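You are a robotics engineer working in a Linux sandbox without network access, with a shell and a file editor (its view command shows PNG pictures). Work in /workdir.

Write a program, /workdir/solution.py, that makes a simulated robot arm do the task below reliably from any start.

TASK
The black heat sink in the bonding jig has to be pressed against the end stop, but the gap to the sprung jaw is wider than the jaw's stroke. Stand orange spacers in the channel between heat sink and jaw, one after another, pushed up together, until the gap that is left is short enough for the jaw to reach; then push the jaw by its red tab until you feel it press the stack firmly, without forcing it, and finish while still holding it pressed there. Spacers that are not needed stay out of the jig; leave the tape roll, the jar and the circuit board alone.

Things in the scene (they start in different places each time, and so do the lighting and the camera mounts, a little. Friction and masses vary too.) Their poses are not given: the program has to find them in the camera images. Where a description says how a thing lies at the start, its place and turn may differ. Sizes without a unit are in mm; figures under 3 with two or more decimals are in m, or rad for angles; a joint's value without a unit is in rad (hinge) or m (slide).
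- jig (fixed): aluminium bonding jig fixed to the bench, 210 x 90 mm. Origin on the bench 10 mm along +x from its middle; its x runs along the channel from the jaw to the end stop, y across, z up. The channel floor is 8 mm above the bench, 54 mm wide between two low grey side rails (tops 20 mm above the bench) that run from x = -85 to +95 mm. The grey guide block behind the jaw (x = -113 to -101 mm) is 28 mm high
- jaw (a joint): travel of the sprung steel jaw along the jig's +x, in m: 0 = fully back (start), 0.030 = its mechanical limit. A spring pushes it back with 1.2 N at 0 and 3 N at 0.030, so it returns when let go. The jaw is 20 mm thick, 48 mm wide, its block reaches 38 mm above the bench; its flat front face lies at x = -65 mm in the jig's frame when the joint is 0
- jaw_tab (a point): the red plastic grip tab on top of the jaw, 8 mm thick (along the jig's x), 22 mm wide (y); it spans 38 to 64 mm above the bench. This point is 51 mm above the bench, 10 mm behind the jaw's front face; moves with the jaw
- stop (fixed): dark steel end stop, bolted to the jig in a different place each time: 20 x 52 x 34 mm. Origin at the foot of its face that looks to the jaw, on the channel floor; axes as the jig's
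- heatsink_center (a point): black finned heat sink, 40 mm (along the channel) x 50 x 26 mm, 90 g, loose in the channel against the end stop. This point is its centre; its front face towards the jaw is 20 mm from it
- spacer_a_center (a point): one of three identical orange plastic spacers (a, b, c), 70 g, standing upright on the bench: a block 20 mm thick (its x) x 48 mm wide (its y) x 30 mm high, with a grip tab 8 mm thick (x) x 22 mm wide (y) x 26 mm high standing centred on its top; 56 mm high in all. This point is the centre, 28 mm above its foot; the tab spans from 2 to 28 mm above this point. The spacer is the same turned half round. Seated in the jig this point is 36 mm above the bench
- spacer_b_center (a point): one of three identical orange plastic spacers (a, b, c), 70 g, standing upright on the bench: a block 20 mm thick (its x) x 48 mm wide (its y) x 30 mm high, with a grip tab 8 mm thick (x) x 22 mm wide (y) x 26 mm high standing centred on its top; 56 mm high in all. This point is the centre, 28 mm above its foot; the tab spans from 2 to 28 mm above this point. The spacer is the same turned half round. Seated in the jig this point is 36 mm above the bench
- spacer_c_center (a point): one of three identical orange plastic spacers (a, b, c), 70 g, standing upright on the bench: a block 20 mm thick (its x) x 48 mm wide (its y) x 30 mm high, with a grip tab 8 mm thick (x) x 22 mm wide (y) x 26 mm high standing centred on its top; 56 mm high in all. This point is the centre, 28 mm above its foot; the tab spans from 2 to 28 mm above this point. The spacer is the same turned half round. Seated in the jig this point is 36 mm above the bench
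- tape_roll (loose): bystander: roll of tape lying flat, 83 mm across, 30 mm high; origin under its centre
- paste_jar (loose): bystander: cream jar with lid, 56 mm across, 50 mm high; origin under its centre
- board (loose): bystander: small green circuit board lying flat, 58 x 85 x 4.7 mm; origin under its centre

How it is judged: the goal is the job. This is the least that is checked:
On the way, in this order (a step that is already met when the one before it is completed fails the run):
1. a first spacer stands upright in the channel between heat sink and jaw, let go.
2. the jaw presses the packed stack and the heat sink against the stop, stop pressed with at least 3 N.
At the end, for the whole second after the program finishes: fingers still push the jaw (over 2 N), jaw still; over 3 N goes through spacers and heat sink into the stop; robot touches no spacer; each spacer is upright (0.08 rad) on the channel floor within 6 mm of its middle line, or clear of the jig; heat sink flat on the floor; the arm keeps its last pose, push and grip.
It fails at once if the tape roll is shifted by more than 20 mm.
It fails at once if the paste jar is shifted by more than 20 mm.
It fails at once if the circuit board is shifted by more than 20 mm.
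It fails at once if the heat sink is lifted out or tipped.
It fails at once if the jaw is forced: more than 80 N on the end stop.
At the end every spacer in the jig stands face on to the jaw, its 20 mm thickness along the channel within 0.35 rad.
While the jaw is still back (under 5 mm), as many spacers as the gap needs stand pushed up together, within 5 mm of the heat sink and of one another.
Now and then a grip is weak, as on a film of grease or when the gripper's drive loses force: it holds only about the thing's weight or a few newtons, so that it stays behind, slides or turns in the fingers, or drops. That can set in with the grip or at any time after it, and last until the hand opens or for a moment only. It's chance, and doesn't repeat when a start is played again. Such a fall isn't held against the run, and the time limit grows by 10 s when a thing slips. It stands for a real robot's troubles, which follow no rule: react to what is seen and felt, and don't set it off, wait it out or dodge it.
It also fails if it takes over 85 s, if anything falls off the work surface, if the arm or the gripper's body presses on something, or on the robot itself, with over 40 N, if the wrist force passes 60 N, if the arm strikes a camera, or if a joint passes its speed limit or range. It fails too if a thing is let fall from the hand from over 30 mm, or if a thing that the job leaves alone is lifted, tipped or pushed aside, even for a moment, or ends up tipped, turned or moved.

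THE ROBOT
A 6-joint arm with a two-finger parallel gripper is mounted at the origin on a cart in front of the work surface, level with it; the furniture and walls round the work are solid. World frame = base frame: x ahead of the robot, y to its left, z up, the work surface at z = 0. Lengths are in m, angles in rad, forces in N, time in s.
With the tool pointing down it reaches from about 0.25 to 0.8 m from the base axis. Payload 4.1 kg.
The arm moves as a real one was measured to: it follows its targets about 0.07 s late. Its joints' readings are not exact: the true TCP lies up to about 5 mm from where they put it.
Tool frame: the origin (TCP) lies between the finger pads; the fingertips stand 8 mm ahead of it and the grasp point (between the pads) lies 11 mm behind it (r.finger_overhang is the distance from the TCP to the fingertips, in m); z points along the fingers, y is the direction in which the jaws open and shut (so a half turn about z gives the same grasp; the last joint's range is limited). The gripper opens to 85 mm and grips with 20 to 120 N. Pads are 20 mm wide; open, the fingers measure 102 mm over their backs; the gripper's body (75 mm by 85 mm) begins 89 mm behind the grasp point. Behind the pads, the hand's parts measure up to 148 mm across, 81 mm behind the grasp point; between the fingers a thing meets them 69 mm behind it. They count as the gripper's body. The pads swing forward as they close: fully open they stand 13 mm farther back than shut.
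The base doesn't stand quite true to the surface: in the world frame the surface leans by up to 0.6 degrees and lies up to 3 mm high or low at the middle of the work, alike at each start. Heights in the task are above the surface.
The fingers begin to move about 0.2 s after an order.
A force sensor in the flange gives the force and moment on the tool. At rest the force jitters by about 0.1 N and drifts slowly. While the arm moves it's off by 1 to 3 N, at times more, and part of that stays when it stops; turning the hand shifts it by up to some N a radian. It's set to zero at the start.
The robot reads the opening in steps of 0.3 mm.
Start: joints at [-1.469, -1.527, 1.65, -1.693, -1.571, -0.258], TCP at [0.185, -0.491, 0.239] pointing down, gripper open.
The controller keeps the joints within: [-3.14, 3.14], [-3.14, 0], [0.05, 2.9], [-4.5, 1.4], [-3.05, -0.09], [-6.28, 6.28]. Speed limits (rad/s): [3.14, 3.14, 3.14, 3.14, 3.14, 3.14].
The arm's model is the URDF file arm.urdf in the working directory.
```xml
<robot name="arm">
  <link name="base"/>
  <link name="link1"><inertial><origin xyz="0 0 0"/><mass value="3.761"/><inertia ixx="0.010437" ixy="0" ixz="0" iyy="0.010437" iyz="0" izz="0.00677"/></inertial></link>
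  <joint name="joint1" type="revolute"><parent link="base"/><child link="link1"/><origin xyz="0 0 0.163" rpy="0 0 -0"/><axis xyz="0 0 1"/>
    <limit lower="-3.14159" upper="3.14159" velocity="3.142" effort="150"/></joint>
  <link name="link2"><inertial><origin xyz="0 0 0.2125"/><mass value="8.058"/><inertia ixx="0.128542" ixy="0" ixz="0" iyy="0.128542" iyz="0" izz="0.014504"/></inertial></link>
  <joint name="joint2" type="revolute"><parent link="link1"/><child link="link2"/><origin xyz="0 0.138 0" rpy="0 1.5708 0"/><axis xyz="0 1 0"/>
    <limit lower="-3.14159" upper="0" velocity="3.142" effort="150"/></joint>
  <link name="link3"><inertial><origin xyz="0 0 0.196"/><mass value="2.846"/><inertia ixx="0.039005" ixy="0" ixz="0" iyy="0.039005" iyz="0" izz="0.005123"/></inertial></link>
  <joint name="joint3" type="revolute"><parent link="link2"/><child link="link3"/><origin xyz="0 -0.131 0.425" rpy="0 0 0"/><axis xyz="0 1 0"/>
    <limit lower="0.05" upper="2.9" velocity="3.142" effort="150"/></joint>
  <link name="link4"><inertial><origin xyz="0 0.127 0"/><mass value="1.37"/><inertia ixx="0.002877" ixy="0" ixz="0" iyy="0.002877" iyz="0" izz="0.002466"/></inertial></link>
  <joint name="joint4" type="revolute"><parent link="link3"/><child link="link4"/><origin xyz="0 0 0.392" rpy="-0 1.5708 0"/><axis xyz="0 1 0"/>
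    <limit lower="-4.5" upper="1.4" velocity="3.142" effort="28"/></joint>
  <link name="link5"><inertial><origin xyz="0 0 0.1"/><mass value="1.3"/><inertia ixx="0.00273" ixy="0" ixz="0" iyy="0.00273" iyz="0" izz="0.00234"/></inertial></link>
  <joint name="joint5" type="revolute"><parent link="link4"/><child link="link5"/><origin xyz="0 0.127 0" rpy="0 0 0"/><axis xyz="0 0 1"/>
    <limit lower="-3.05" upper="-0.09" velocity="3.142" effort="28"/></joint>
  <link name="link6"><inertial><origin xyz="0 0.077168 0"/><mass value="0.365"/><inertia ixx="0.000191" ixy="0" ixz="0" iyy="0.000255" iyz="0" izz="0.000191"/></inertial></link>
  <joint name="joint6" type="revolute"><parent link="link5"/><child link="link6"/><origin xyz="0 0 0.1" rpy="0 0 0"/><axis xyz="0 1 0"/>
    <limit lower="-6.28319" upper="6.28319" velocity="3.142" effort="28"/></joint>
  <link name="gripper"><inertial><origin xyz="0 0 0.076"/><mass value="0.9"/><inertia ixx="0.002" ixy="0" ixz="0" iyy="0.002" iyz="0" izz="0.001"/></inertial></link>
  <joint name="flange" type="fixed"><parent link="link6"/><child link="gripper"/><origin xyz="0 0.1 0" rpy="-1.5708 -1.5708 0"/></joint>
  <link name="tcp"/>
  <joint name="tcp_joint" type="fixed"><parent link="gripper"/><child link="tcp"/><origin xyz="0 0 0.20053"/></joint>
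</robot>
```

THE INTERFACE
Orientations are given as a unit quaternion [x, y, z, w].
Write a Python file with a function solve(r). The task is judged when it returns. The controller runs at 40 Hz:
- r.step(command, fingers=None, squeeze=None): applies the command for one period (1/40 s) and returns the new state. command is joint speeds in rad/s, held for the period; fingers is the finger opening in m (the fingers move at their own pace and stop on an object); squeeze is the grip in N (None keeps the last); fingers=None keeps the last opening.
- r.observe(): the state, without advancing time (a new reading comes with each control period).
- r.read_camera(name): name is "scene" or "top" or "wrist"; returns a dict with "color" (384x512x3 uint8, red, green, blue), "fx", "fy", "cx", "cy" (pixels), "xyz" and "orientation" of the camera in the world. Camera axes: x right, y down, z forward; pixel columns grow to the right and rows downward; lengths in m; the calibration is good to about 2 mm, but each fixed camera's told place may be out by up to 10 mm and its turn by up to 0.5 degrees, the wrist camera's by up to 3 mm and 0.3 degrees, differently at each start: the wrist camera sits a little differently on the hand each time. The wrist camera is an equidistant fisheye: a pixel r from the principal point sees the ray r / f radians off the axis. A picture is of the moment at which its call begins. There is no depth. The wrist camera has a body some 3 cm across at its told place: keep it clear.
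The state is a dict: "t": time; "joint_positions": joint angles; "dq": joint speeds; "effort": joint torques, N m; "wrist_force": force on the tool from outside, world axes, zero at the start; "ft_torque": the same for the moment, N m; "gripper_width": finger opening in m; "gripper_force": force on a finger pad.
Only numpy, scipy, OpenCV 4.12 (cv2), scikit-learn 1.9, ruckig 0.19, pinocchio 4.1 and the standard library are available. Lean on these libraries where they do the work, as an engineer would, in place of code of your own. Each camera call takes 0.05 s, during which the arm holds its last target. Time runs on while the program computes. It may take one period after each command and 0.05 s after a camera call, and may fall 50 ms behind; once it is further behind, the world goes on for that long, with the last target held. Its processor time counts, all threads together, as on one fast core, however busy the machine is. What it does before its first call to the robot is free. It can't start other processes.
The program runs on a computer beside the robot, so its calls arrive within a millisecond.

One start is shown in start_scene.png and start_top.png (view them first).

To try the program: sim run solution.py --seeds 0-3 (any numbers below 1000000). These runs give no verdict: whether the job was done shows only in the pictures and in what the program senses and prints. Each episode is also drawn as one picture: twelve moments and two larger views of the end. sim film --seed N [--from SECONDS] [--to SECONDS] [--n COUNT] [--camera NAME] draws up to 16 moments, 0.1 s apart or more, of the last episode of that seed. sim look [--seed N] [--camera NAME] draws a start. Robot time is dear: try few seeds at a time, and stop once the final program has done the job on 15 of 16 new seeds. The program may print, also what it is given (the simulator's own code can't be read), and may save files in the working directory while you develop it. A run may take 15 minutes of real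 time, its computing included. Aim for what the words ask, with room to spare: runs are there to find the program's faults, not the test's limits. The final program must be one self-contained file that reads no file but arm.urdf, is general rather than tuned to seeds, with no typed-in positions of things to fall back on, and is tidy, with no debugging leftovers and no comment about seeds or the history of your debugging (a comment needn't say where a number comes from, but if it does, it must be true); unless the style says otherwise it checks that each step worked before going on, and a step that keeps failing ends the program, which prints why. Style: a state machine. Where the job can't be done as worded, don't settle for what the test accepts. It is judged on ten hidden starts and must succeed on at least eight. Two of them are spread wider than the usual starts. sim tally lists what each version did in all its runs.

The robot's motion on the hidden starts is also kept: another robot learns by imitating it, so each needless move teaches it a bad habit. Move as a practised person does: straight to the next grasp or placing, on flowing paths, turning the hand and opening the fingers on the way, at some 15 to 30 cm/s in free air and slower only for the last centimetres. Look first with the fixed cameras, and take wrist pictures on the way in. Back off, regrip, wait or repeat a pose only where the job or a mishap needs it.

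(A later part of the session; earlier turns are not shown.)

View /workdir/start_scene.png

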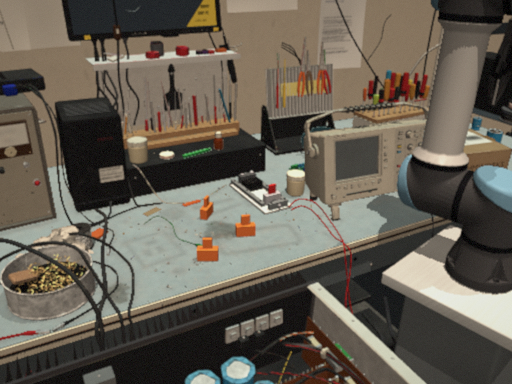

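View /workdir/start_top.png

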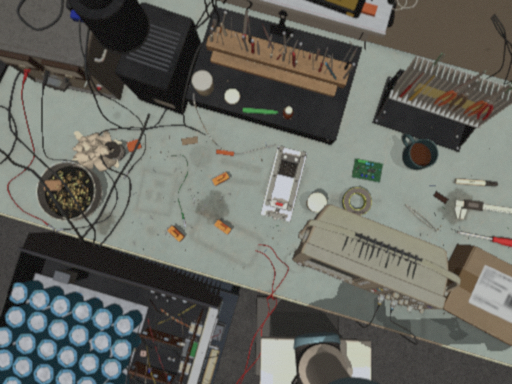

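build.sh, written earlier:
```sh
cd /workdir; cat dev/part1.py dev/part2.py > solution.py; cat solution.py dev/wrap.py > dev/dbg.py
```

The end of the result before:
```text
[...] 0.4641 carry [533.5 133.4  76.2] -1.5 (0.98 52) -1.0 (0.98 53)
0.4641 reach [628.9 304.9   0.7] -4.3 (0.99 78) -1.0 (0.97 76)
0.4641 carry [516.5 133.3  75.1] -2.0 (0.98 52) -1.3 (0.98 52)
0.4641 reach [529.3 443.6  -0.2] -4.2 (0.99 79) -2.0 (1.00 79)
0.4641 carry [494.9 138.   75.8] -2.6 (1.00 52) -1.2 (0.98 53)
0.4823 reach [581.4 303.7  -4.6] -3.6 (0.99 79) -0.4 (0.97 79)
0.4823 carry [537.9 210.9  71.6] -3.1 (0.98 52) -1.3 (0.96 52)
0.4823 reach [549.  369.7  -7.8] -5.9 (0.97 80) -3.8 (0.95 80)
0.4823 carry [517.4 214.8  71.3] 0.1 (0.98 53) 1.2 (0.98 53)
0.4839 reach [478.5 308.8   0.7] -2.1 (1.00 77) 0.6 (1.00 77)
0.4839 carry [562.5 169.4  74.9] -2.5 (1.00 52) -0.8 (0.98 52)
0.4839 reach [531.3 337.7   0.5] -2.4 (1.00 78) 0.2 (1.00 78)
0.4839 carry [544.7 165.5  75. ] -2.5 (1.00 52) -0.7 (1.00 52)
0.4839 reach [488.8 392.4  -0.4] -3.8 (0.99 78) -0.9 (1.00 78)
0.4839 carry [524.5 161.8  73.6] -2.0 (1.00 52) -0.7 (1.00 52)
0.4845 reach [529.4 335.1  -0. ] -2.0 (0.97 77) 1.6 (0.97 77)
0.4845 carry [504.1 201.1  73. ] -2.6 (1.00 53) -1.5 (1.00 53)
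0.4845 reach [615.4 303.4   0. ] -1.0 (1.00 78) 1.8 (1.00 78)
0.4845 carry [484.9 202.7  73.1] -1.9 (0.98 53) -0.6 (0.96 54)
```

```bash
cd /workdir; python - <<'E'
import sys;sys.path.insert(0,'dev');from ed import F
f=F('dev/part1.py');f.rep("EDGE_BIAS = 0.35","EDGE_BIAS = 0.55")
f=F('dev/part2.py');f.rep("REACH_MARGIN = 0.8","REACH_MARGIN = 1.0");f.rep("STANDOFF + 2.5 * MM","STANDOFF + 3 * MM");f.rep("HOVER + 3 * MM","HOVER + 4 * MM")
E
sh dev/build.sh; mkdir -p data/old; mv data/r_* data/old; sim run dev/dbg.py --seeds 7-12; python dev/stats.py data/r_*
```

```text
seed 7: ran (13.33 s, 0.11 s of it while the program computed)
  peaks (forces smoothed over 0.04 s; joint_speed as a share of its limit): {'wrist_N': 18.24, 'joint_speed': 0.28}
  printed:
    Pressing 1 spacers in a gap of 47.0 mm with 15 N. 1.1
    data/r_0.4796_0.1996.pkl
    3.36 choose jig [601.0, 234.6, -0.8, -11.8] gap 46.96
    4.71 reach spacer [591.1, 387.8, -0.9, 58.7, 0.0, -0.1] d=[-0.4, -1.4, -0.1, 6.3, 0.0, -0.1] share 0.99 n 77
    6.71 carry spacer [570.1, 240.8, 72.2, -10.6, 0.6, -0.0] d=[-0.1, -0.4, -0.4, -0.3, 0.6, -0.0] share 0.96 n 53
    6.71 carry jig [601.1, 233.6, -0.6, -11.8] gap 46.98
    8.93 choose jig [601.0, 233.7, -0.3, -12.0] gap 47.02
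    8.93 choose spacer [573.6, 237.3, 7.7, -12.3, 0.0, -0.0] d=[-0.5, 0.2, -0.0, -0.3, 0.0, -0.0] share 1.00 n 32
    8.93 reach_jaw start
    9.68 press start
seed 8: ran (23.48 s, 0.08 s of it while the program computed)
  peaks (forces smoothed over 0.04 s; joint_speed as a share of its limit): {'wrist_N': 19.91, 'joint_speed': 0.4}
  printed:
    Pressing 3 spacers in a gap of 77.5 mm with 16 N. 1.6
    data/r_0.4568_0.1946.pkl
    3.21 choose jig [525.6, 226.8, -1.2, 16.0] gap 77.50
    4.56 reach spacer [571.1, 364.4, -1.0, 27.8, -0.1, -0.1] d=[0.4, 1.9, 0.2, -3.6, -0.1, -0.1] share 0.97 n 79
    6.53 carry spacer [525.2, 229.5, 71.7, 17.4, 1.0, -0.1] d=[-0.7, -0.2, -0.6, 1.2, 1.0, -0.0] share 0.98 n 52
    6.53 carry jig [524.9, 224.8, -0.2, 15.6] gap 77.53
    8.76 choose jig [524.8, 225.4, 0.4, 15.4] gap 77.55
    8.76 choose spacer [528.1, 225.7, 8.3, 15.4, 0.0, -0.0] d=[0.4, -0.2, -0.0, -0.0, 0.0, -0.0] share 0.97 n 31
    9.48 reach spacer [478.0, 369.7, -1.3, 4.3, -0.1, 0.0] d=[-1.4, 3.2, -0.1, 4.3, -0.1, 0.0] share 0.97 n 79
    11.48 carry spacer [503.0, 226.5, 73.1, 15.0, 0.6, -0.1] d=[-0.4, -0.2, -0.6, 0.1, 0.6, -0.0] share 0.98 n 53
    11.48 carry jig [525.0, 225.1, -0.8, 15.5] gap 77.55
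    13.68 choose jig [524.7, 225.4, 0.6, 15.8] gap 77.56
    13.68 choose spacer [508.6, 222.9, 8.7, 13.5, 0.0, -0.0] d=[1.0, 0.1, 0.1, -2.2, 0.0, -0.0] share 0.91 n 44
    14.76 reach spacer [416.3, 366.7, 0.1, -159.3, 0.0, 0.1] d=[-2.3, 1.0, 1.3, -2.2, 0.0, 0.1] share 0.88 n 91
    17.08 carry spacer [482.3, 221.4, 72.0, -296.1, -0.7, 0.0] d=[0.8, 0.1, -1.9, -0.5, -0.7, 0.0] share 0.96 n 53
    17.08 carry jig [525.0, 225.3, -0.3, 15.5] gap 77.57
    19.33 choose jig [524.7, 225.4, 0.5, 15.6] gap 77.54
    19.33 choose spacer [488.5, 219.8, 8.6, -300.2, -0.0, 0.0] d=[-0.7, -0.0, 0.1, -1.6, -0.0, 0.0] share 0.93 n 45
    19.33 reach_jaw start
    20.06 press start
seed 9: ran (20.67 s)
  peaks (forces smoothed over 0.04 s; joint_speed as a share of its limit): {'wrist_N': 19.59, 'joint_speed': 0.37}
  printed:
    5.9 s, carry: the spacer slipped out of the fingers
    Pressing 2 spacers in a gap of 66.2 mm with 16 N. 0.3
    data/r_0.4582_0.1875.pkl
    3.15 choose jig [517.1, 207.6, -0.3, -2.6] gap 66.46
    4.50 reach spacer [534.9, 375.4, -0.4, -2.0, -0.0, -0.0] d=[-1.2, 2.2, -0.0, -2.0, -0.0, -0.0] share 0.99 n 79
    5.90 recover start
    6.38 recover jig [517.4, 206.4, -1.3, -3.6] gap 65.98
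    6.38 recover spacer [618.2, 318.4, -1.7, 135.5, 0.0, -0.0] d=[3.2, 0.5, -0.4, -0.6, 0.0, -0.0] share 0.99 n 78
    6.38 recover spacer [530.4, 375.7, -2.4, -2.9, -0.0, -0.0] d=[-4.5, 0.2, -1.1, -0.9, -0.0, -0.0] share 0.92 n 171
    6.38 recover spacer [434.7, 374.4, -1.2, -43.6, -0.0, 0.0] d=[-1.8, 0.5, 0.1, -1.7, -0.0, 0.0] share 1.00 n 51
    6.95 reach spacer [531.3, 374.8, -1.1, -2.5, -0.1, -0.1] d=[0.9, -0.9, 0.2, 0.4, -0.1, -0.1] share 0.97 n 78
    9.00 carry spacer [505.6, 209.2, 71.6, -3.1, -0.9, 0.0] d=[-0.3, -2.2, -0.4, 0.6, -0.9, 0.0] share 0.98 n 52
    9.00 carry jig [515.9, 204.9, 0.2, -2.8] gap 66.24
    11.22 choose jig [515.5, 205.6, -0.3, -3.4] gap 66.25
    11.22 choose spacer [506.5, 205.7, 7.8, -3.7, -0.0, -0.0] d=[-0.2, -0.2, 0.0, -0.3, -0.0, -0.0] share 0.97 n 30
    12.07 reach spacer [433.0, 375.7, -1.0, -45.1, -0.0, -0.0] d=[-2.1, 0.5, 0.3, -1.6, -0.0, -0.0] share 0.99 n 78
    14.18 carry spacer [481.8, 208.6, 72.4, -3.9, -0.4, 0.0] d=[-0.0, -2.3, -0.6, 0.8, -0.3, 0.0] share 1.00 n 53
    14.18 carry jig [516.1, 205.3, -0.3, -2.8] gap 66.23
    16.38 choose jig [515.3, 205.6, 1.3, -3.0] gap 66.28
    16.38 choose spacer [487.1, 206.3, 9.3, -5.3, -0.0, -0.1] d=[0.8, -0.3, 0.1, -2.3, -0.0, -0.1] share 0.93 n 44
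    16.38 reach_jaw start
    17.12 press start
seed 10: ran (18.37 s, 0.07 s of it while the program computed)
  peaks (forces smoothed over 0.04 s; joint_speed as a share of its limit): {'wrist_N': 18.49, 'joint_speed': 0.38}
  printed:
    Pressing 2 spacers in a gap of 58.5 mm with 15 N. 2.2
    data/r_0.4710_0.1840.pkl
    3.14 choose jig [549.0, 250.9, -0.2, -16.2] gap 57.52
    4.49 reach spacer [442.0, 388.4, -1.0, 77.7, 0.1, -0.1] d=[-1.3, -0.3, -0.8, 4.4, 0.1, -0.1] share 1.00 n 77
    6.52 carry spacer [526.1, 258.0, 71.8, -13.0, 0.7, -0.0] d=[-0.6, 0.8, -1.3, 0.9, 0.7, -0.0] share 0.98 n 51
    6.52 carry jig [549.6, 249.6, -2.3, -16.0] gap 58.51
    8.74 choose jig [549.3, 249.2, -2.3, -16.0] gap 58.49
    8.74 choose spacer [533.4, 252.7, 5.7, -16.4, 0.0, -0.0] d=[-0.5, 0.9, 0.0, -0.4, 0.0, -0.0] share 1.00 n 30
    9.69 reach spacer [475.1, 434.7, -1.0, 108.8, 0.0, -0.0] d=[-0.6, -0.7, -0.8, 4.1, 0.0, -0.0] share 1.00 n 78
    11.92 carry spacer [508.9, 259.0, 69.1, -13.4, 0.3, -0.1] d=[-0.7, 0.8, -1.9, 0.5, 0.3, -0.1] share 0.98 n 52
    11.92 carry jig [549.4, 249.5, -2.3, -15.8] gap 58.46
    14.12 choose jig [549.3, 249.5, -1.8, -16.0] gap 58.46
    14.12 choose spacer [513.8, 255.7, 6.2, -16.1, -0.0, 0.0] d=[-0.2, 0.5, 0.0, -0.0, -0.0, 0.0] share 0.98 n 43
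    14.12 reach_jaw start
    14.84 press start
seed 11: ran (14.4 s)
  peaks (forces smoothed over 0.04 s; joint_speed as a share of its limit): {'wrist_N': 18.02, 'joint_speed': 0.62}
  printed:
    4.6 s, reach: the spacer is not where it was expected
    Pressing 1 spacers in a gap of 38.2 mm with 15 N. 3.7
    data/r_0.4567_0.1883.pkl
    3.02 choose jig NONE
    4.38 reach spacer [474.7, 371.7, 0.3, -110.0, 0.0, 0.0] d=[-0.9, 12.1, 0.3, 5.2, 0.0, 0.0] share 0.36 n 80
    4.58 recover start
    5.25 recover jig [545.6, 253.5, -3.7, -22.4] gap 38.17
    5.25 recover spacer [476.5, 375.3, -4.9, -110.3, -0.2, 0.1] d=[-3.5, 15.2, -1.1, 4.9, -0.2, 0.1] share 0.98 n 176
    5.25 recover spacer [549.1, 422.2, -0.8, -83.2, -0.2, 0.0] d=[1.3, 13.8, 2.9, 0.5, -0.2, 0.0] share 1.00 n 82
    5.25 recover spacer [469.1, 451.1, -3.6, 72.4, 0.0, -0.0] d=[14.2, -2.2, 0.1, -11.4, 0.0, -0.0] share 0.95 n 58
    5.85 reach spacer [476.7, 373.2, -2.7, -109.9, -0.1, -0.1] d=[2.0, -0.8, 1.0, 0.4, -0.1, -0.1] share 0.99 n 78
    7.83 carry spacer [505.2, 263.7, 69.3, -24.7, 0.0, 0.0] d=[0.1, -2.0, -0.3, 0.5, 0.0, 0.0] share 0.98 n 53
    7.83 carry jig [544.9, 248.3, -3.0, -21.6] gap 38.24
    10.00 choose jig [544.1, 248.6, -1.0, -22.4] gap 38.26
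    10.00 choose spacer [509.0, 256.6, 7.0, -21.3, 0.0, -0.0] d=[-0.0, -0.2, 0.0, 1.0, 0.0, -0.0] share 0.97 n 33
    10.00 reach_jaw start
    10.72 press start
seed 12: ran (19.35 s, 0.05 s of it while the program computed)
  peaks (forces smoothed over 0.04 s; joint_speed as a share of its limit): {'wrist_N': 18.47, 'joint_speed': 0.59}
  printed:
    Pressing 2 spacers in a gap of 49.7 mm with 16 N. -0.4
    data/r_0.4605_0.1829.pkl
    3.33 choose jig [595.7, 220.8, 1.6, -14.5] gap 49.41
    4.67 reach spacer [578.4, 393.1, 0.7, 144.9, -0.1, -0.0] d=[-0.8, 5.1, -0.9, -1.7, -0.1, -0.0] share 0.97 n 74
    7.08 carry spacer [566.9, 227.3, 73.6, 296.8, -0.8, -0.0] d=[0.3, 0.4, -1.4, -0.1, -0.9, -0.0] share 0.98 n 53
    7.08 carry jig [594.6, 219.4, 1.7, -14.5] gap 49.86
    9.38 choose jig [594.5, 219.5, 1.8, -14.7] gap 49.67
    9.38 choose spacer [569.9, 223.3, 9.7, 299.4, -0.0, 0.0] d=[-0.1, -0.1, -0.0, -0.1, -0.0, 0.0] share 1.00 n 32
    10.75 reach spacer [447.1, 521.2, 1.1, -37.7, 0.0, -0.0] d=[-5.8, -2.7, -0.5, 4.2, 0.0, -0.0] share 1.00 n 69
    13.35 carry spacer [544.5, 230.0, 73.6, -14.7, 0.3, -0.0] d=[-0.4, -0.7, -1.5, 0.4, 0.4, 0.0] share 0.98 n 52
    13.35 carry jig [594.7, 219.8, 1.5, -14.7] gap 49.65
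    15.57 choose jig [594.4, 219.7, 1.8, -14.6] gap 49.64
    15.57 choose spacer [550.3, 226.7, 9.9, -17.4, -0.0, -0.1] d=[0.0, 0.5, 0.1, -2.8, -0.0, -0.1] share 0.93 n 45
    15.57 reach_jaw start
    16.27 press start
seed 7 drawn, picture: /workdir/pics/film_26_7.png
seed 8 drawn, picture: /workdir/pics/film_26_8.png
seed 9 drawn, picture: /workdir/pics/film_26_9.png
seed 10 drawn, picture: /workdir/pics/film_26_10.png
seed 11 drawn, picture: /workdir/pics/film_26_11.png
seed 12 drawn, picture: /workdir/pics/film_26_12.png
6 run
0.4567_0.1883 [dx 4.6 dz -3.3 lift 8.8 F 5,13 g32] travel 19.3 pred 18.2 endgrip 7.4
0.4568_0.1946 [dx 4.3 dz -4.4 lift 9.1 F 4,12 g32] [dx 4.0 dz -4.2 lift 9.0 F 5,14 g32] [dx 4.0 dz -4.7 lift 8.9 F 7,18 g32] travel 18.5 pred 17.5 endgrip 7.9
0.4582_0.1875 [dx 3.9 dz -4.6 lift 9.2 F 7,16 g32] [dx 3.9 dz -4.3 lift 9.1 F 7,17 g32] travel 26.8 pred 26.2 endgrip 7.7
0.4605_0.1829 [dx 4.3 dz -5.2 lift 9.3 F 4,12 g32] [dx 4.4 dz -4.2 lift 9.8 F 4,13 g32] travel 10.6 pred 9.7 endgrip 7.6
0.4710_0.1840 [dx 5.2 dz -3.3 lift 8.8 F 5,14 g32] [dx 4.6 dz -3.6 lift 9.2 F 6,16 g32] travel 18.9 pred 18.5 endgrip 7.6
0.4796_0.1996 [dx 4.8 dz -3.7 lift 9.1 F 5,13 g32] travel 27.4 pred 27.0 endgrip 7.6
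```

```bash
cd /workdir; cat > dev/t3.py <<'E'
import sys,pickle,glob;sys.path.insert(0,'dev');sys.path.insert(0,'.')
import numpy as np,solution as S,pinocchio as pin,cv2,viz
from probe import fk
ims=[]
for f in sorted(glob.glob('data/r_*'))+sorted(glob.glob('data/old/r_*')):
    pics,log,ev=pickle.load(open(f,'rb'));p=pics[1]
    im=p['color'].copy();cv2.putText(im,f[-17:-4],(5,370),0,.6,(255,255,0),2);ims.append(im)
while len(ims)%3:ims.append(ims[0]*0)
cv2.imwrite('pics/a.png',np.vstack([np.hstack(ims[i:i+3]) for i in range(0,len(ims),3)])[...,::-1])
E
python dev/t3.py
```

View /workdir/pics/a.png

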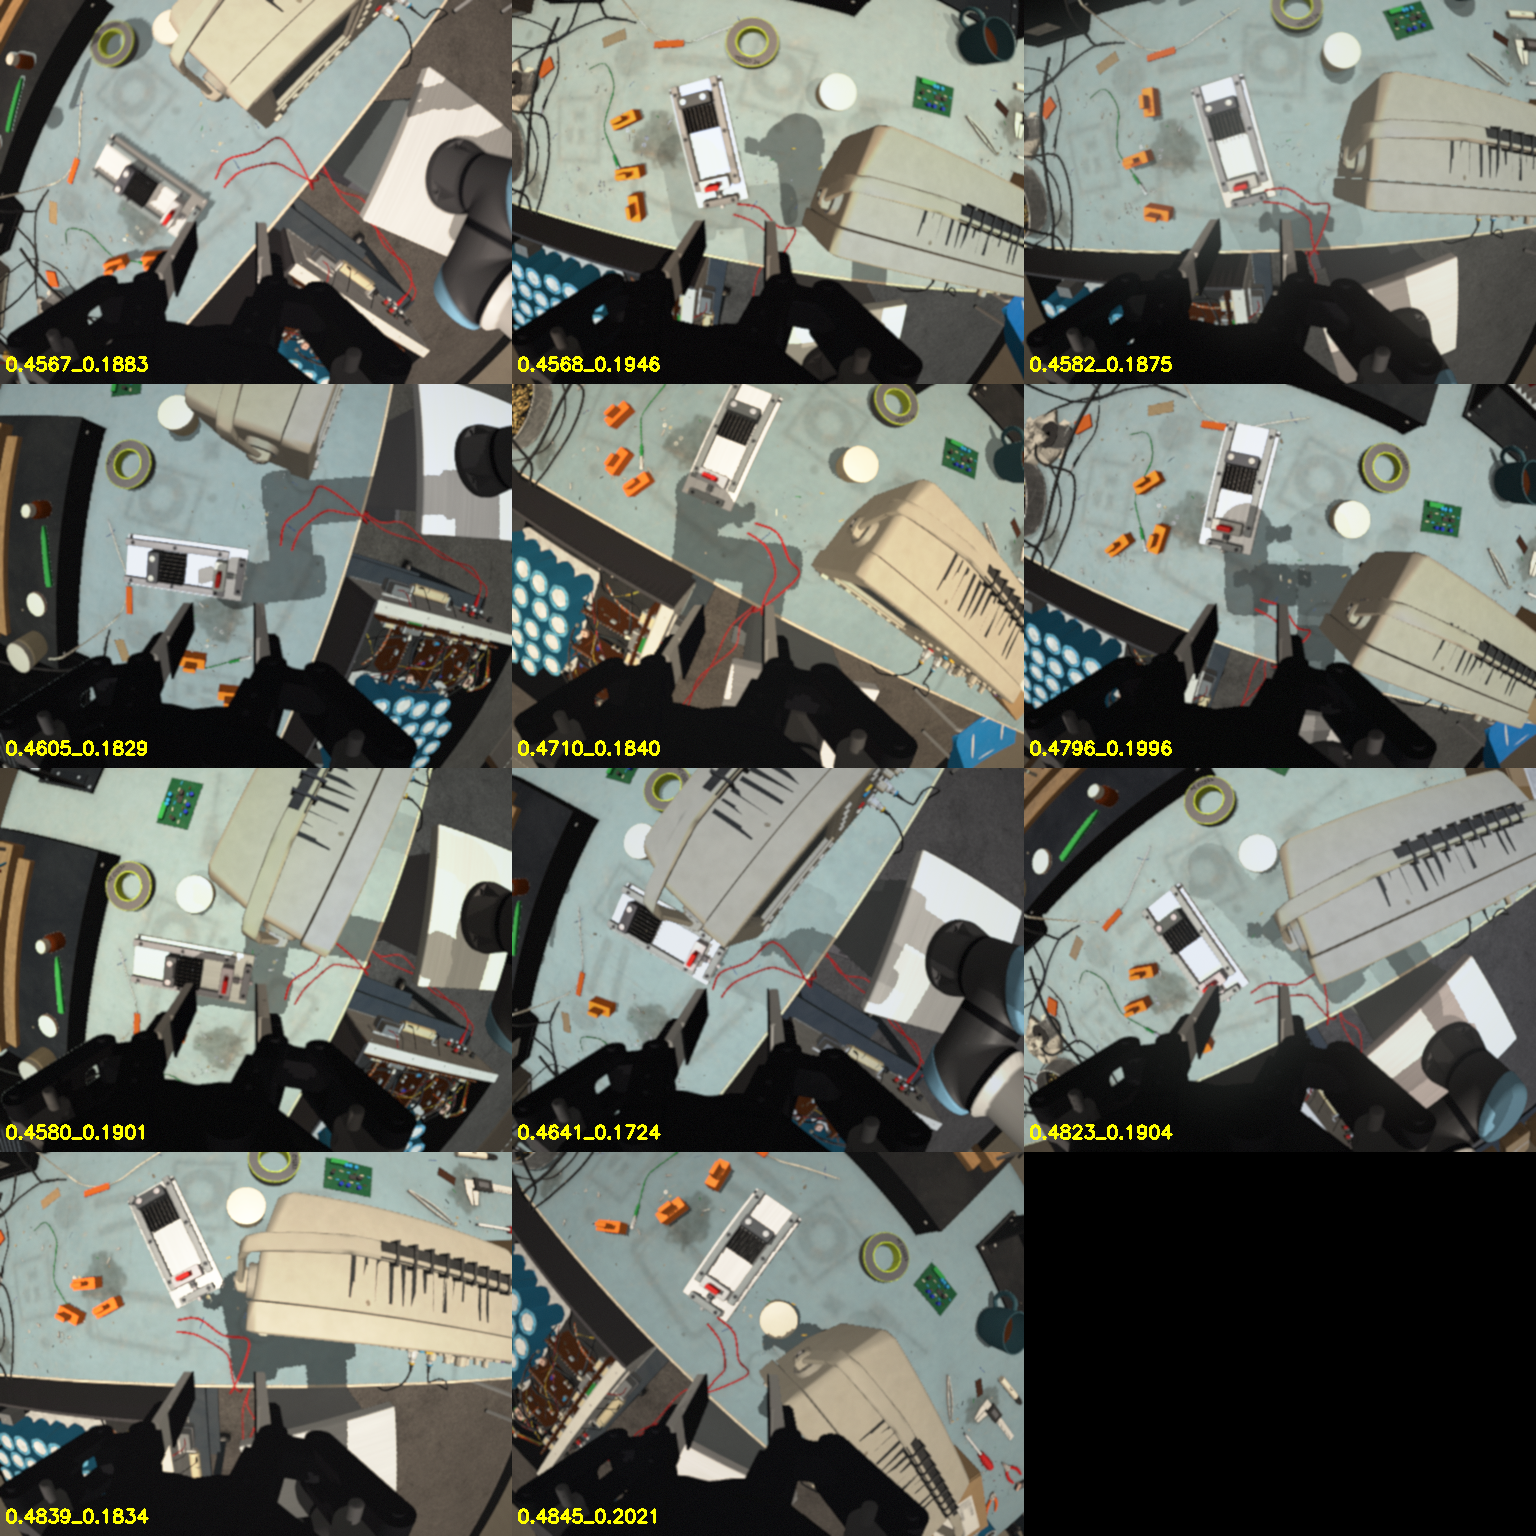

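```bash
cd /workdir; python - <<'E'
import sys;sys.path.insert(0,'dev');from ed import F
f=F('dev/part1.py');f.rep("(-0.05, 0.60)","(-0.05, 0.66)")
f=F('dev/part2.py')
f.rep('''        self.update_jig(arm.look(), 30 * MM, move_all=True)
        arm.move(self.above_grasp(), 0.19, HEIGHT)
''','''        arm.move(above, 0.19, HEIGHT)

        def short_of_jig():
            camera = to_world(arm.tool, WRIST_CAMERA)
            return (self.jig.pose.translation - camera) @ unit(over.change[:3])

        for distance in (30 * MM, -30 * MM):
            arm.run(lambda: short_of_jig() < distance or over.time_left < 0.1)
            if self.update_jig(arm.look(), 30 * MM, move_all=True):
                break
''')
f.rep("STEEPEST_HAND = 0.85","WRIST_CAMERA = np.array([75, 21, -180]) * MM\nSTEEPEST_HAND = 0.85")
f.rep('''        fit = self.refit([arm.look()], pose, STANDING if standing else ASKEW)
''','''        view, freedom = arm.look(), STANDING if standing else ASKEW
        fit = self.refit([view], pose, freedom)
        if fit.share < 0.9:
            fit = max(fit, self.refit([view], pose, freedom, (24, 12, 6, 3)), key=lambda f: f.share)
''')
f.rep('''    def refit(self, views, pose, freedom):
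        return fit_spacer(views, pose, freedom, self.others, self.jig.solids())''','''    def refit(self, views, pose, freedom, reaches=(10, 5, 3)):
        return fit_spacer(views, pose, freedom, self.others, self.jig.solids(), reaches)''')
f.rep("        return bool(self.stops)\n","        return True\n")
f.rep("if not (self.update_jig(view) or self.update_jig(view, 30 * MM)):","if not (self.update_jig(view) or self.update_jig(view, 30 * MM)) or not self.stops:")
f=F('dev/part1.py');f.rep("others, solids, reaches=(10, 5, 3)):","others, solids, reaches):")
f=F('dev/wrap.py');f.rep("if not a: ev(","if len(a[0])<5: ev(")
f.rep("    try: J.run()","""    _ss=search_spacer
    def ss(*a):
        t=_tm.process_time();f=_ss(*a);ev('search %s share %.2f n %d  %.2fs'%(f.pose and _n(f.pose),f.share,f.points,_tm.process_time()-t))
        if f.pose is not None:R.pics[-2].setdefault('fits',[]).append(f.pose.homogeneous)
        return f
    g['search_spacer']=ss
    try: J.run()""")
f.rep("R.pics[-1].setdefault('fits'","_w(R).setdefault('fits'");f.rep("R.pics[-1]['jig']","_w(R)['jig']")
f.rep("def _fault","def _w(R): return [p for p in R.pics if p['name']=='wrist'][-1]\ndef _fault")
E
sh dev/build.sh
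cat > dev/faults.py <<'E'

# deliberate mishaps: the first spacer is left in an awkward pose instead of in its slot
_orig_carry=Job.carry
def _bad_carry(self):
    if getattr(self,'_done',0) or len(self.stack(skip=self.index)[0])<_MODES[_key(self)][1]: return _orig_carry(self)
    self._done=1;arm=self.arm;mode=_MODES[_key(self)][0];print('FAULT',mode)
    g=self.grasp.grip;J=self.jig.pose;face=self.stack(skip=self.index)[1]
    def tool(p): return min([p*frame(yaw=t)*g.inverse() for t in (0,np.pi)],key=lambda t:abs(yaw_of(t)))
    if mode=='slide':
        self.grasp=self.grasp._replace(grip=frame((0,0,-.011))*g);return _orig_carry(self)
    if mode=='swing':
        self.grasp=self.grasp._replace(grip=g*frame(SPACER_TAB,0,.2)*frame(-SPACER_TAB));return _orig_carry(self)
    p={'topple':frame(self.spacers[self.index].translation+[0,-.01,.012],yaw_of(self.spacers[self.index]),.65),
       'rail':J*frame((face-.016,.014,.024),.1),'outer':J*frame((face-.02,.056,.024),.2),
       'back':J*frame((face-.02,0,.012),.15),'lean':J*frame((face-.017,0,.018),0,-.6),
       'sink':J*frame((face+.008,0.004,.042),.15),'end':frame(self.spacers[self.index].translation+[0,-.01,.03],yaw_of(self.spacers[self.index]),0,.8)}[mode]
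    t=tool(p);self.fly(frame((0,0,.075-p.translation[2]))*t,0);arm.move(t,.08);arm.finish()
    arm.opening=.06;arm.least_opening=0;arm.wait_for(lambda:False,.7);self.last_seen=arm.tool.translation
    raise Mishap('injected')
def _key(self): return '%.4f'%self.robot.pics[0]['xyz'][0]
_bad_carry.__name__='carry';Job.carry=_bad_carry
E
cat dev/dbg.py dev/faults.py > dev/flt.py; echo "_MODES={'0.4839':('topple',0),'0.4823':('rail',1),'0.4567':('slide',0),'0.4582':('lean',0)}" >> dev/flt.py
mv data/r_* data/old; for s in 3-4 9 11; do sim run dev/flt.py --seeds $s; done
```

```text
seed 3: ran (43.53 s, 0.25 s of it while the program computed)
  peaks (forces smoothed over 0.04 s; joint_speed as a share of its limit): {'wrist_N': 17.32, 'joint_speed': 0.8}
  printed:
    FAULT topple
    7.8 s, carry: injected
    30.9 s, close: the fingers closed to 1 mm, not on the tab
    35.8 s, close: the fingers closed to 1 mm, not on the tab
    37.9 s, reach: the hand bumped into something
    39.8 s, reach: the hand bumped into something
    41.6 s, reach: the hand bumped into something
    Giving up: the steps keep failing.
    data/r_0.4839_0.1834.pkl
    3.21 choose jig [561.0, 167.9, 1.7, 19.0] gap 82.02
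    4.23 reach spacer [478.8, 308.7, 1.6, 16.1, 0.0, -0.0] d=[-0.3, -2.8, -0.0, 5.6, 0.0, -0.0] share 1.00 n 73
    7.76 recover start
    8.91 recover jig [561.8, 166.9, -0.5, 19.0] gap 82.57
    8.91 recover spacer [531.2, 339.1, 0.3, -20.7, -2.2, -0.0] d=[0.9, -2.3, 0.8, 0.2, -2.2, -0.0] share 0.72 n 87
    8.91 recover spacer [489.2, 391.1, 2.7, -71.4, -0.1, -0.0] d=[1.8, -4.4, 3.2, 1.9, -0.1, -0.0] share 1.00 n 84
    8.91 recover spacer [489.5, 305.5, -0.3, -5.7, 0.0, 0.0] d=[10.1, -4.9, 0.1, -21.8, 0.0, 0.0] share 0.24 n 177
    8.91 recover search [486.2, 294.9, 3.3, -10.8, 150.1, -22.1] share 0.96 n 168  0.72s
    9.72 reach spacer [531.7, 337.7, 0.3, -19.9, -0.1, -0.0] d=[0.8, -1.3, 0.8, 0.8, -0.1, -0.0] share 1.00 n 65
    11.82 carry spacer [565.2, 170.0, 72.6, 17.8, 0.4, 0.0] d=[0.0, -1.1, -0.3, -0.2, 0.4, 0.1] share 1.00 n 52
    11.82 carry jig [560.5, 165.1, 0.7, 18.9] gap 82.77
    14.05 choose jig [560.4, 165.0, 0.2, 18.7] gap 82.59
    14.05 choose spacer [568.3, 167.3, 8.2, 18.1, 0.0, 0.0] d=[-0.4, 0.7, 0.0, -0.7, 0.0, 0.0] share 1.00 n 29
    15.10 reach spacer [488.9, 392.1, -0.3, -71.5, 0.0, -0.0] d=[-0.9, 0.6, 0.2, -0.1, 0.0, -0.0] share 1.00 n 78
    17.43 carry spacer [544.0, 165.2, 73.3, 17.0, 0.4, 0.0] d=[0.0, -1.0, -0.2, 0.2, 0.4, 0.0] share 1.00 n 52
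    17.43 carry jig [560.4, 165.3, 1.3, 19.2] gap 82.62
    19.70 choose jig [560.4, 165.3, 0.8, 19.0] gap 82.61
    19.70 choose spacer [548.9, 163.5, 8.9, 17.7, 0.0, -0.0] d=[-0.1, 0.3, 0.1, -1.4, 0.0, -0.0] share 0.95 n 40
    20.43 reach spacer [487.0, 293.7, 9.7, -48.4, 151.5, -60.1] d=[-6.3, -1.4, 1.0, -1.6, 2.1, -0.5] share 1.00 n 74
    23.18 set_aside start
    25.95 recover start
    27.05 recover jig [561.8, 167.1, 0.2, 18.7] gap 82.57
    27.05 recover spacer [569.6, 169.1, 8.2, 20.2, -0.0, 0.0] d=[-0.2, -0.2, 0.1, 2.1, -0.0, 0.0] share 0.94 n 16
    27.05 recover spacer [549.5, 165.7, 8.4, 17.0, -0.1, 0.0] d=[-0.8, 0.5, 0.3, -0.3, -0.1, 0.0] share 0.95 n 61
    27.05 recover spacer [530.0, 308.0, 6.4, -93.1, 146.8, -104.5] d=[4.8, 1.6, -0.6, -8.9, -5.1, 0.5] share 0.98 n 198
    27.88 reach spacer [534.2, 307.4, 13.2, -29.1, 153.6, -40.0] d=[-6.5, -1.7, 4.4, 7.5, 2.0, 0.7] share 1.00 n 77
    30.85 recover start
    32.00 recover jig [561.8, 167.3, 0.5, 18.7] gap 82.17
    32.00 recover spacer [569.6, 169.7, 8.9, 18.9, -0.0, 0.0] d=[0.1, 0.4, 0.4, -1.3, -0.0, 0.0] share 0.96 n 24
    32.00 recover spacer [549.5, 165.6, 8.5, 17.2, -0.1, -0.0] d=[-0.1, -0.3, -0.0, 0.2, -0.1, -0.0] share 0.96 n 53
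    32.00 recover spacer [530.2, 307.8, 9.2, -93.9, 147.9, -105.5] d=[3.9, 0.8, -4.0, -6.6, -1.4, -0.7] share 0.98 n 198
    32.83 reach spacer [534.3, 307.0, 13.4, -78.9, 152.5, -90.5] d=[-4.0, -1.5, 4.1, 4.4, 1.7, 0.1] share 1.00 n 75
    35.75 recover start
    36.90 recover jig [561.9, 167.3, 0.4, 18.8] gap 82.16
    36.90 recover spacer [569.5, 169.2, 8.4, 20.9, -0.0, 0.0] d=[-0.3, -0.5, 0.1, 1.9, -0.0, 0.0] share 0.88 n 17
    36.90 recover spacer [549.5, 165.6, 8.5, 17.4, -0.1, 0.0] d=[0.0, 0.1, 0.1, 0.1, -0.1, 0.0] share 0.97 n 58
    36.90 recover spacer [530.1, 308.2, 13.2, -97.5, 149.5, -101.6] d=[0.1, 1.6, -4.0, -3.1, -0.7, 7.4] share 0.96 n 197
    37.88 recover start
    38.83 recover jig [561.8, 167.1, -0.2, 18.7] gap 82.56
    38.83 recover spacer [569.8, 169.7, 8.5, 19.6, -0.0, 0.1] d=[0.6, 0.6, 0.6, -1.1, -0.0, 0.1] share 0.96 n 25
    38.83 recover spacer [549.5, 165.6, 8.1, 17.2, -0.2, 0.0] d=[0.1, 0.1, 0.3, -0.1, -0.2, 0.0] share 0.97 n 59
    38.83 recover spacer [529.9, 308.4, 11.7, -87.0, 149.5, -90.7] d=[1.4, 0.3, -0.2, 0.5, -0.6, 0.4] share 0.99 n 196
    39.80 recover start
    40.77 recover jig [561.7, 167.1, -0.2, 18.8] gap 83.00
    40.77 recover spacer [570.0, 169.4, 8.0, 18.7, 0.0, 0.0] d=[0.2, -0.4, 0.2, -0.9, 0.0, 0.0] share 1.00 n 18
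    40.77 recover spacer [549.4, 165.5, 8.0, 17.0, -0.2, 0.0] d=[-0.0, -0.1, 0.2, -0.3, -0.2, 0.0] share 0.97 n 59
    40.77 recover spacer [529.9, 308.4, 11.7, -81.8, 149.7, -85.4] d=[-0.0, 0.1, -0.1, 0.4, -0.2, 0.1] share 0.98 n 196
seed 4: ran (23.82 s, 0.62 s of it while the program computed)
  peaks (forces smoothed over 0.04 s; joint_speed as a share of its limit): {'wrist_N': 18.55, 'joint_speed': 0.46}
  printed:
    FAULT rail
    12.8 s, carry: injected
    Pressing 2 spacers in a gap of 63.5 mm with 15 N. -0.0
    data/r_0.4823_0.1904.pkl
    3.45 choose jig [552.4, 206.3, -3.4, -19.3] gap 63.07
    4.30 reach spacer [581.7, 303.3, -3.4, -62.3, -0.1, -0.0] d=[0.0, 0.7, -0.0, 0.5, -0.1, -0.0] share 0.97 n 78
    6.12 carry spacer [538.4, 211.1, 69.3, -20.5, 0.5, -0.0] d=[-0.2, -1.0, -0.7, 0.3, 0.5, 0.0] share 0.98 n 53
    6.12 carry jig [551.5, 205.2, -2.9, -19.5] gap 64.01
    8.40 choose jig [551.5, 205.1, -3.5, -19.5] gap 63.55
    8.40 choose spacer [540.7, 207.7, 4.5, -18.9, -0.0, -0.0] d=[-0.3, 0.4, -0.0, 0.5, -0.0, -0.0] share 1.00 n 30
    9.18 reach spacer [549.6, 368.9, -4.9, -42.7, -0.0, 0.0] d=[-2.5, 1.0, -1.5, 9.7, -0.0, 0.0] share 0.99 n 78
    12.82 recover start
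    13.60 recover jig [551.9, 206.1, -2.8, -19.3] gap 63.55
    13.60 recover spacer [417.8, 324.7, -2.8, 120.7, -0.0, -0.0] d=[-2.5, 0.7, 0.0, -5.0, -0.0, -0.0] share 1.00 n 12
    13.60 recover spacer [540.9, 209.3, 5.2, -19.9, 0.0, 0.0] d=[-0.2, 0.5, -0.1, -1.1, 0.0, 0.0] share 1.00 n 70
    13.60 recover spacer [549.6, 368.9, -2.8, -42.7, 0.0, 0.0] d=[0.0, 0.0, 0.0, 0.0, -0.0, 0.0] share 0.00 n 0
    13.60 recover search [518.5, 228.0, 14.7, -8.6, -1.3, 34.7] share 0.87 n 119  1.96s
    14.88 reach spacer [518.1, 226.9, 12.8, -8.2, -1.8, 32.3] d=[-0.4, -1.7, -1.3, 0.5, -0.3, -2.4] share 0.98 n 49
    17.38 carry spacer [517.4, 213.3, 69.6, -18.5, -0.2, 1.8] d=[-0.3, -0.9, -1.1, 0.2, -0.0, -0.0] share 0.98 n 53
    17.38 carry jig [551.7, 205.3, -3.0, -19.3] gap 63.53
    19.62 choose jig [551.5, 205.2, -2.6, -19.3] gap 63.54
    19.62 choose spacer [521.3, 211.8, 5.4, -20.4, -0.0, -0.0] d=[0.4, 0.5, 0.0, -1.1, -0.0, -0.0] share 0.98 n 42
    19.62 reach_jaw start
    20.38 press start
seed 3 drawn, picture: /workdir/pics/film_28_3.png
seed 4 drawn, picture: /workdir/pics/film_28_4.png
2 run
seed 9: ran (31.78 s, 0.46 s of it while the program computed)
  peaks (forces smoothed over 0.04 s; joint_speed as a share of its limit): {'wrist_N': 19.61, 'joint_speed': 0.74}
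  printed:
    FAULT lean
    8.2 s, carry: injected
    Pressing 2 spacers in a gap of 66.3 mm with 16 N. 0.1
    data/r_0.4582_0.1875.pkl
    3.33 choose jig [517.6, 207.7, -0.5, -3.0] gap 66.41
    4.50 reach spacer [534.8, 375.4, -0.6, -1.9, -0.0, -0.0] d=[-1.8, 2.0, -0.1, -1.9, -0.0, -0.0] share 0.99 n 78
    8.22 recover start
    9.30 recover jig [516.0, 206.4, -0.1, -3.3] gap 66.38
    9.30 recover spacer [617.0, 319.1, -0.5, 135.3, 0.0, -0.0] d=[3.3, 2.4, -0.4, -0.9, 0.0, -0.0] share 0.95 n 85
    9.30 recover spacer [542.5, 363.2, 0.0, -10.8, -0.0, 0.0] d=[7.9, -12.0, 0.1, -8.9, -0.0, 0.0] share 0.08 n 167
    9.30 recover spacer [433.3, 374.4, -0.4, -44.2, -0.0, -0.0] d=[-3.4, -0.7, -0.3, 8.1, -0.0, -0.0] share 0.97 n 88
    9.30 recover search [499.2, 206.6, 17.9, -305.3, 110.4, 11.5] share 0.96 n 171  1.17s
    10.46 reach spacer [498.8, 206.6, 15.9, -314.0, 107.5, 2.5] d=[2.0, -0.1, -0.5, -3.8, -3.2, -1.3] share 1.00 n 97
    12.58 set_aside start
    15.93 recover start
    16.78 recover jig [517.2, 205.9, -1.4, -3.5] gap 66.35
    16.78 recover spacer [617.8, 318.5, -0.8, 134.6, 0.6, 0.0] d=[-0.4, -1.0, 0.6, -0.7, 0.6, 0.0] share 0.99 n 78
    16.78 recover spacer [434.6, 374.2, -1.1, -45.4, -0.1, 0.0] d=[1.3, 0.3, 0.3, -1.2, -0.1, 0.0] share 1.00 n 53
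    16.78 recover spacer [538.0, 338.1, 10.1, -177.0, 150.6, 135.8] d=[-0.9, 0.3, -1.3, 6.4, -1.1, -4.0] share 0.98 n 180
    17.48 reach spacer [432.8, 375.5, -1.1, -45.3, -0.1, -0.0] d=[-2.2, 0.4, 0.3, 0.1, -0.1, -0.0] share 0.99 n 77
    19.63 carry spacer [504.0, 206.4, 71.5, -4.3, -0.4, -0.0] d=[-0.0, -2.4, -0.4, 0.1, -0.4, 0.0] share 0.98 n 53
    19.63 carry jig [516.1, 205.2, 0.1, -3.2] gap 66.35
    21.83 choose jig [515.8, 205.3, -0.2, -3.1] gap 66.34
    21.83 choose spacer [506.7, 206.1, 7.8, -3.3, 0.0, -0.0] d=[0.0, 0.4, 0.0, -0.3, 0.0, -0.0] share 0.97 n 31
    22.88 reach spacer [619.3, 318.9, -1.4, 135.8, 0.1, -0.1] d=[0.8, -1.3, 0.0, 1.2, 0.1, -0.1] share 0.96 n 81
    25.21 carry spacer [485.1, 205.9, 72.6, -0.3, 0.2, -0.0] d=[-0.7, -2.5, -0.6, 0.1, 0.2, -0.0] share 0.96 n 52
    25.21 carry jig [515.8, 205.4, 0.3, -3.2] gap 66.31
    27.51 choose jig [515.5, 205.5, 1.2, -3.0] gap 66.32
    27.51 choose spacer [486.8, 206.6, 9.2, -4.5, -0.0, -0.0] d=[0.3, 0.1, 0.1, -1.5, -0.0, -0.0] share 0.93 n 40
    27.51 reach_jaw start
    28.26 press start
seed 9 drawn, picture: /workdir/pics/film_29_9.png
1 run
seed 11: ran (12.75 s)
  peaks (forces smoothed over 0.04 s; joint_speed as a share of its limit): {'wrist_N': 18.51, 'joint_speed': 0.62}
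  printed:
    FAULT slide
    Pressing 1 spacers in a gap of 38.7 mm with 15 N. 3.3
    data/r_0.4567_0.1883.pkl
    3.65 choose jig [546.1, 255.7, -5.4, -22.1] gap 38.99
    4.38 reach spacer [476.6, 373.3, -2.9, -109.7, -0.1, -0.0] d=[1.6, -3.3, 2.5, 5.5, -0.1, -0.0] share 0.99 n 74
    6.30 carry spacer [506.6, 265.5, 57.4, -24.6, 0.6, -0.0] d=[0.4, -2.0, -10.5, 0.4, 0.7, -0.0] share 0.98 n 53
    6.30 carry jig [544.9, 248.3, -3.1, -21.6] gap 38.50
    8.40 choose jig [544.1, 248.6, -1.5, -22.1] gap 38.72
    8.40 choose spacer [508.7, 256.7, 6.6, -21.1, 0.0, -0.0] d=[-0.3, -0.1, 0.0, 1.0, 0.0, -0.0] share 0.97 n 33
    8.40 reach_jaw start
    9.12 press start
seed 11 drawn, picture: /workdir/pics/film_30_11.png
1 run
```

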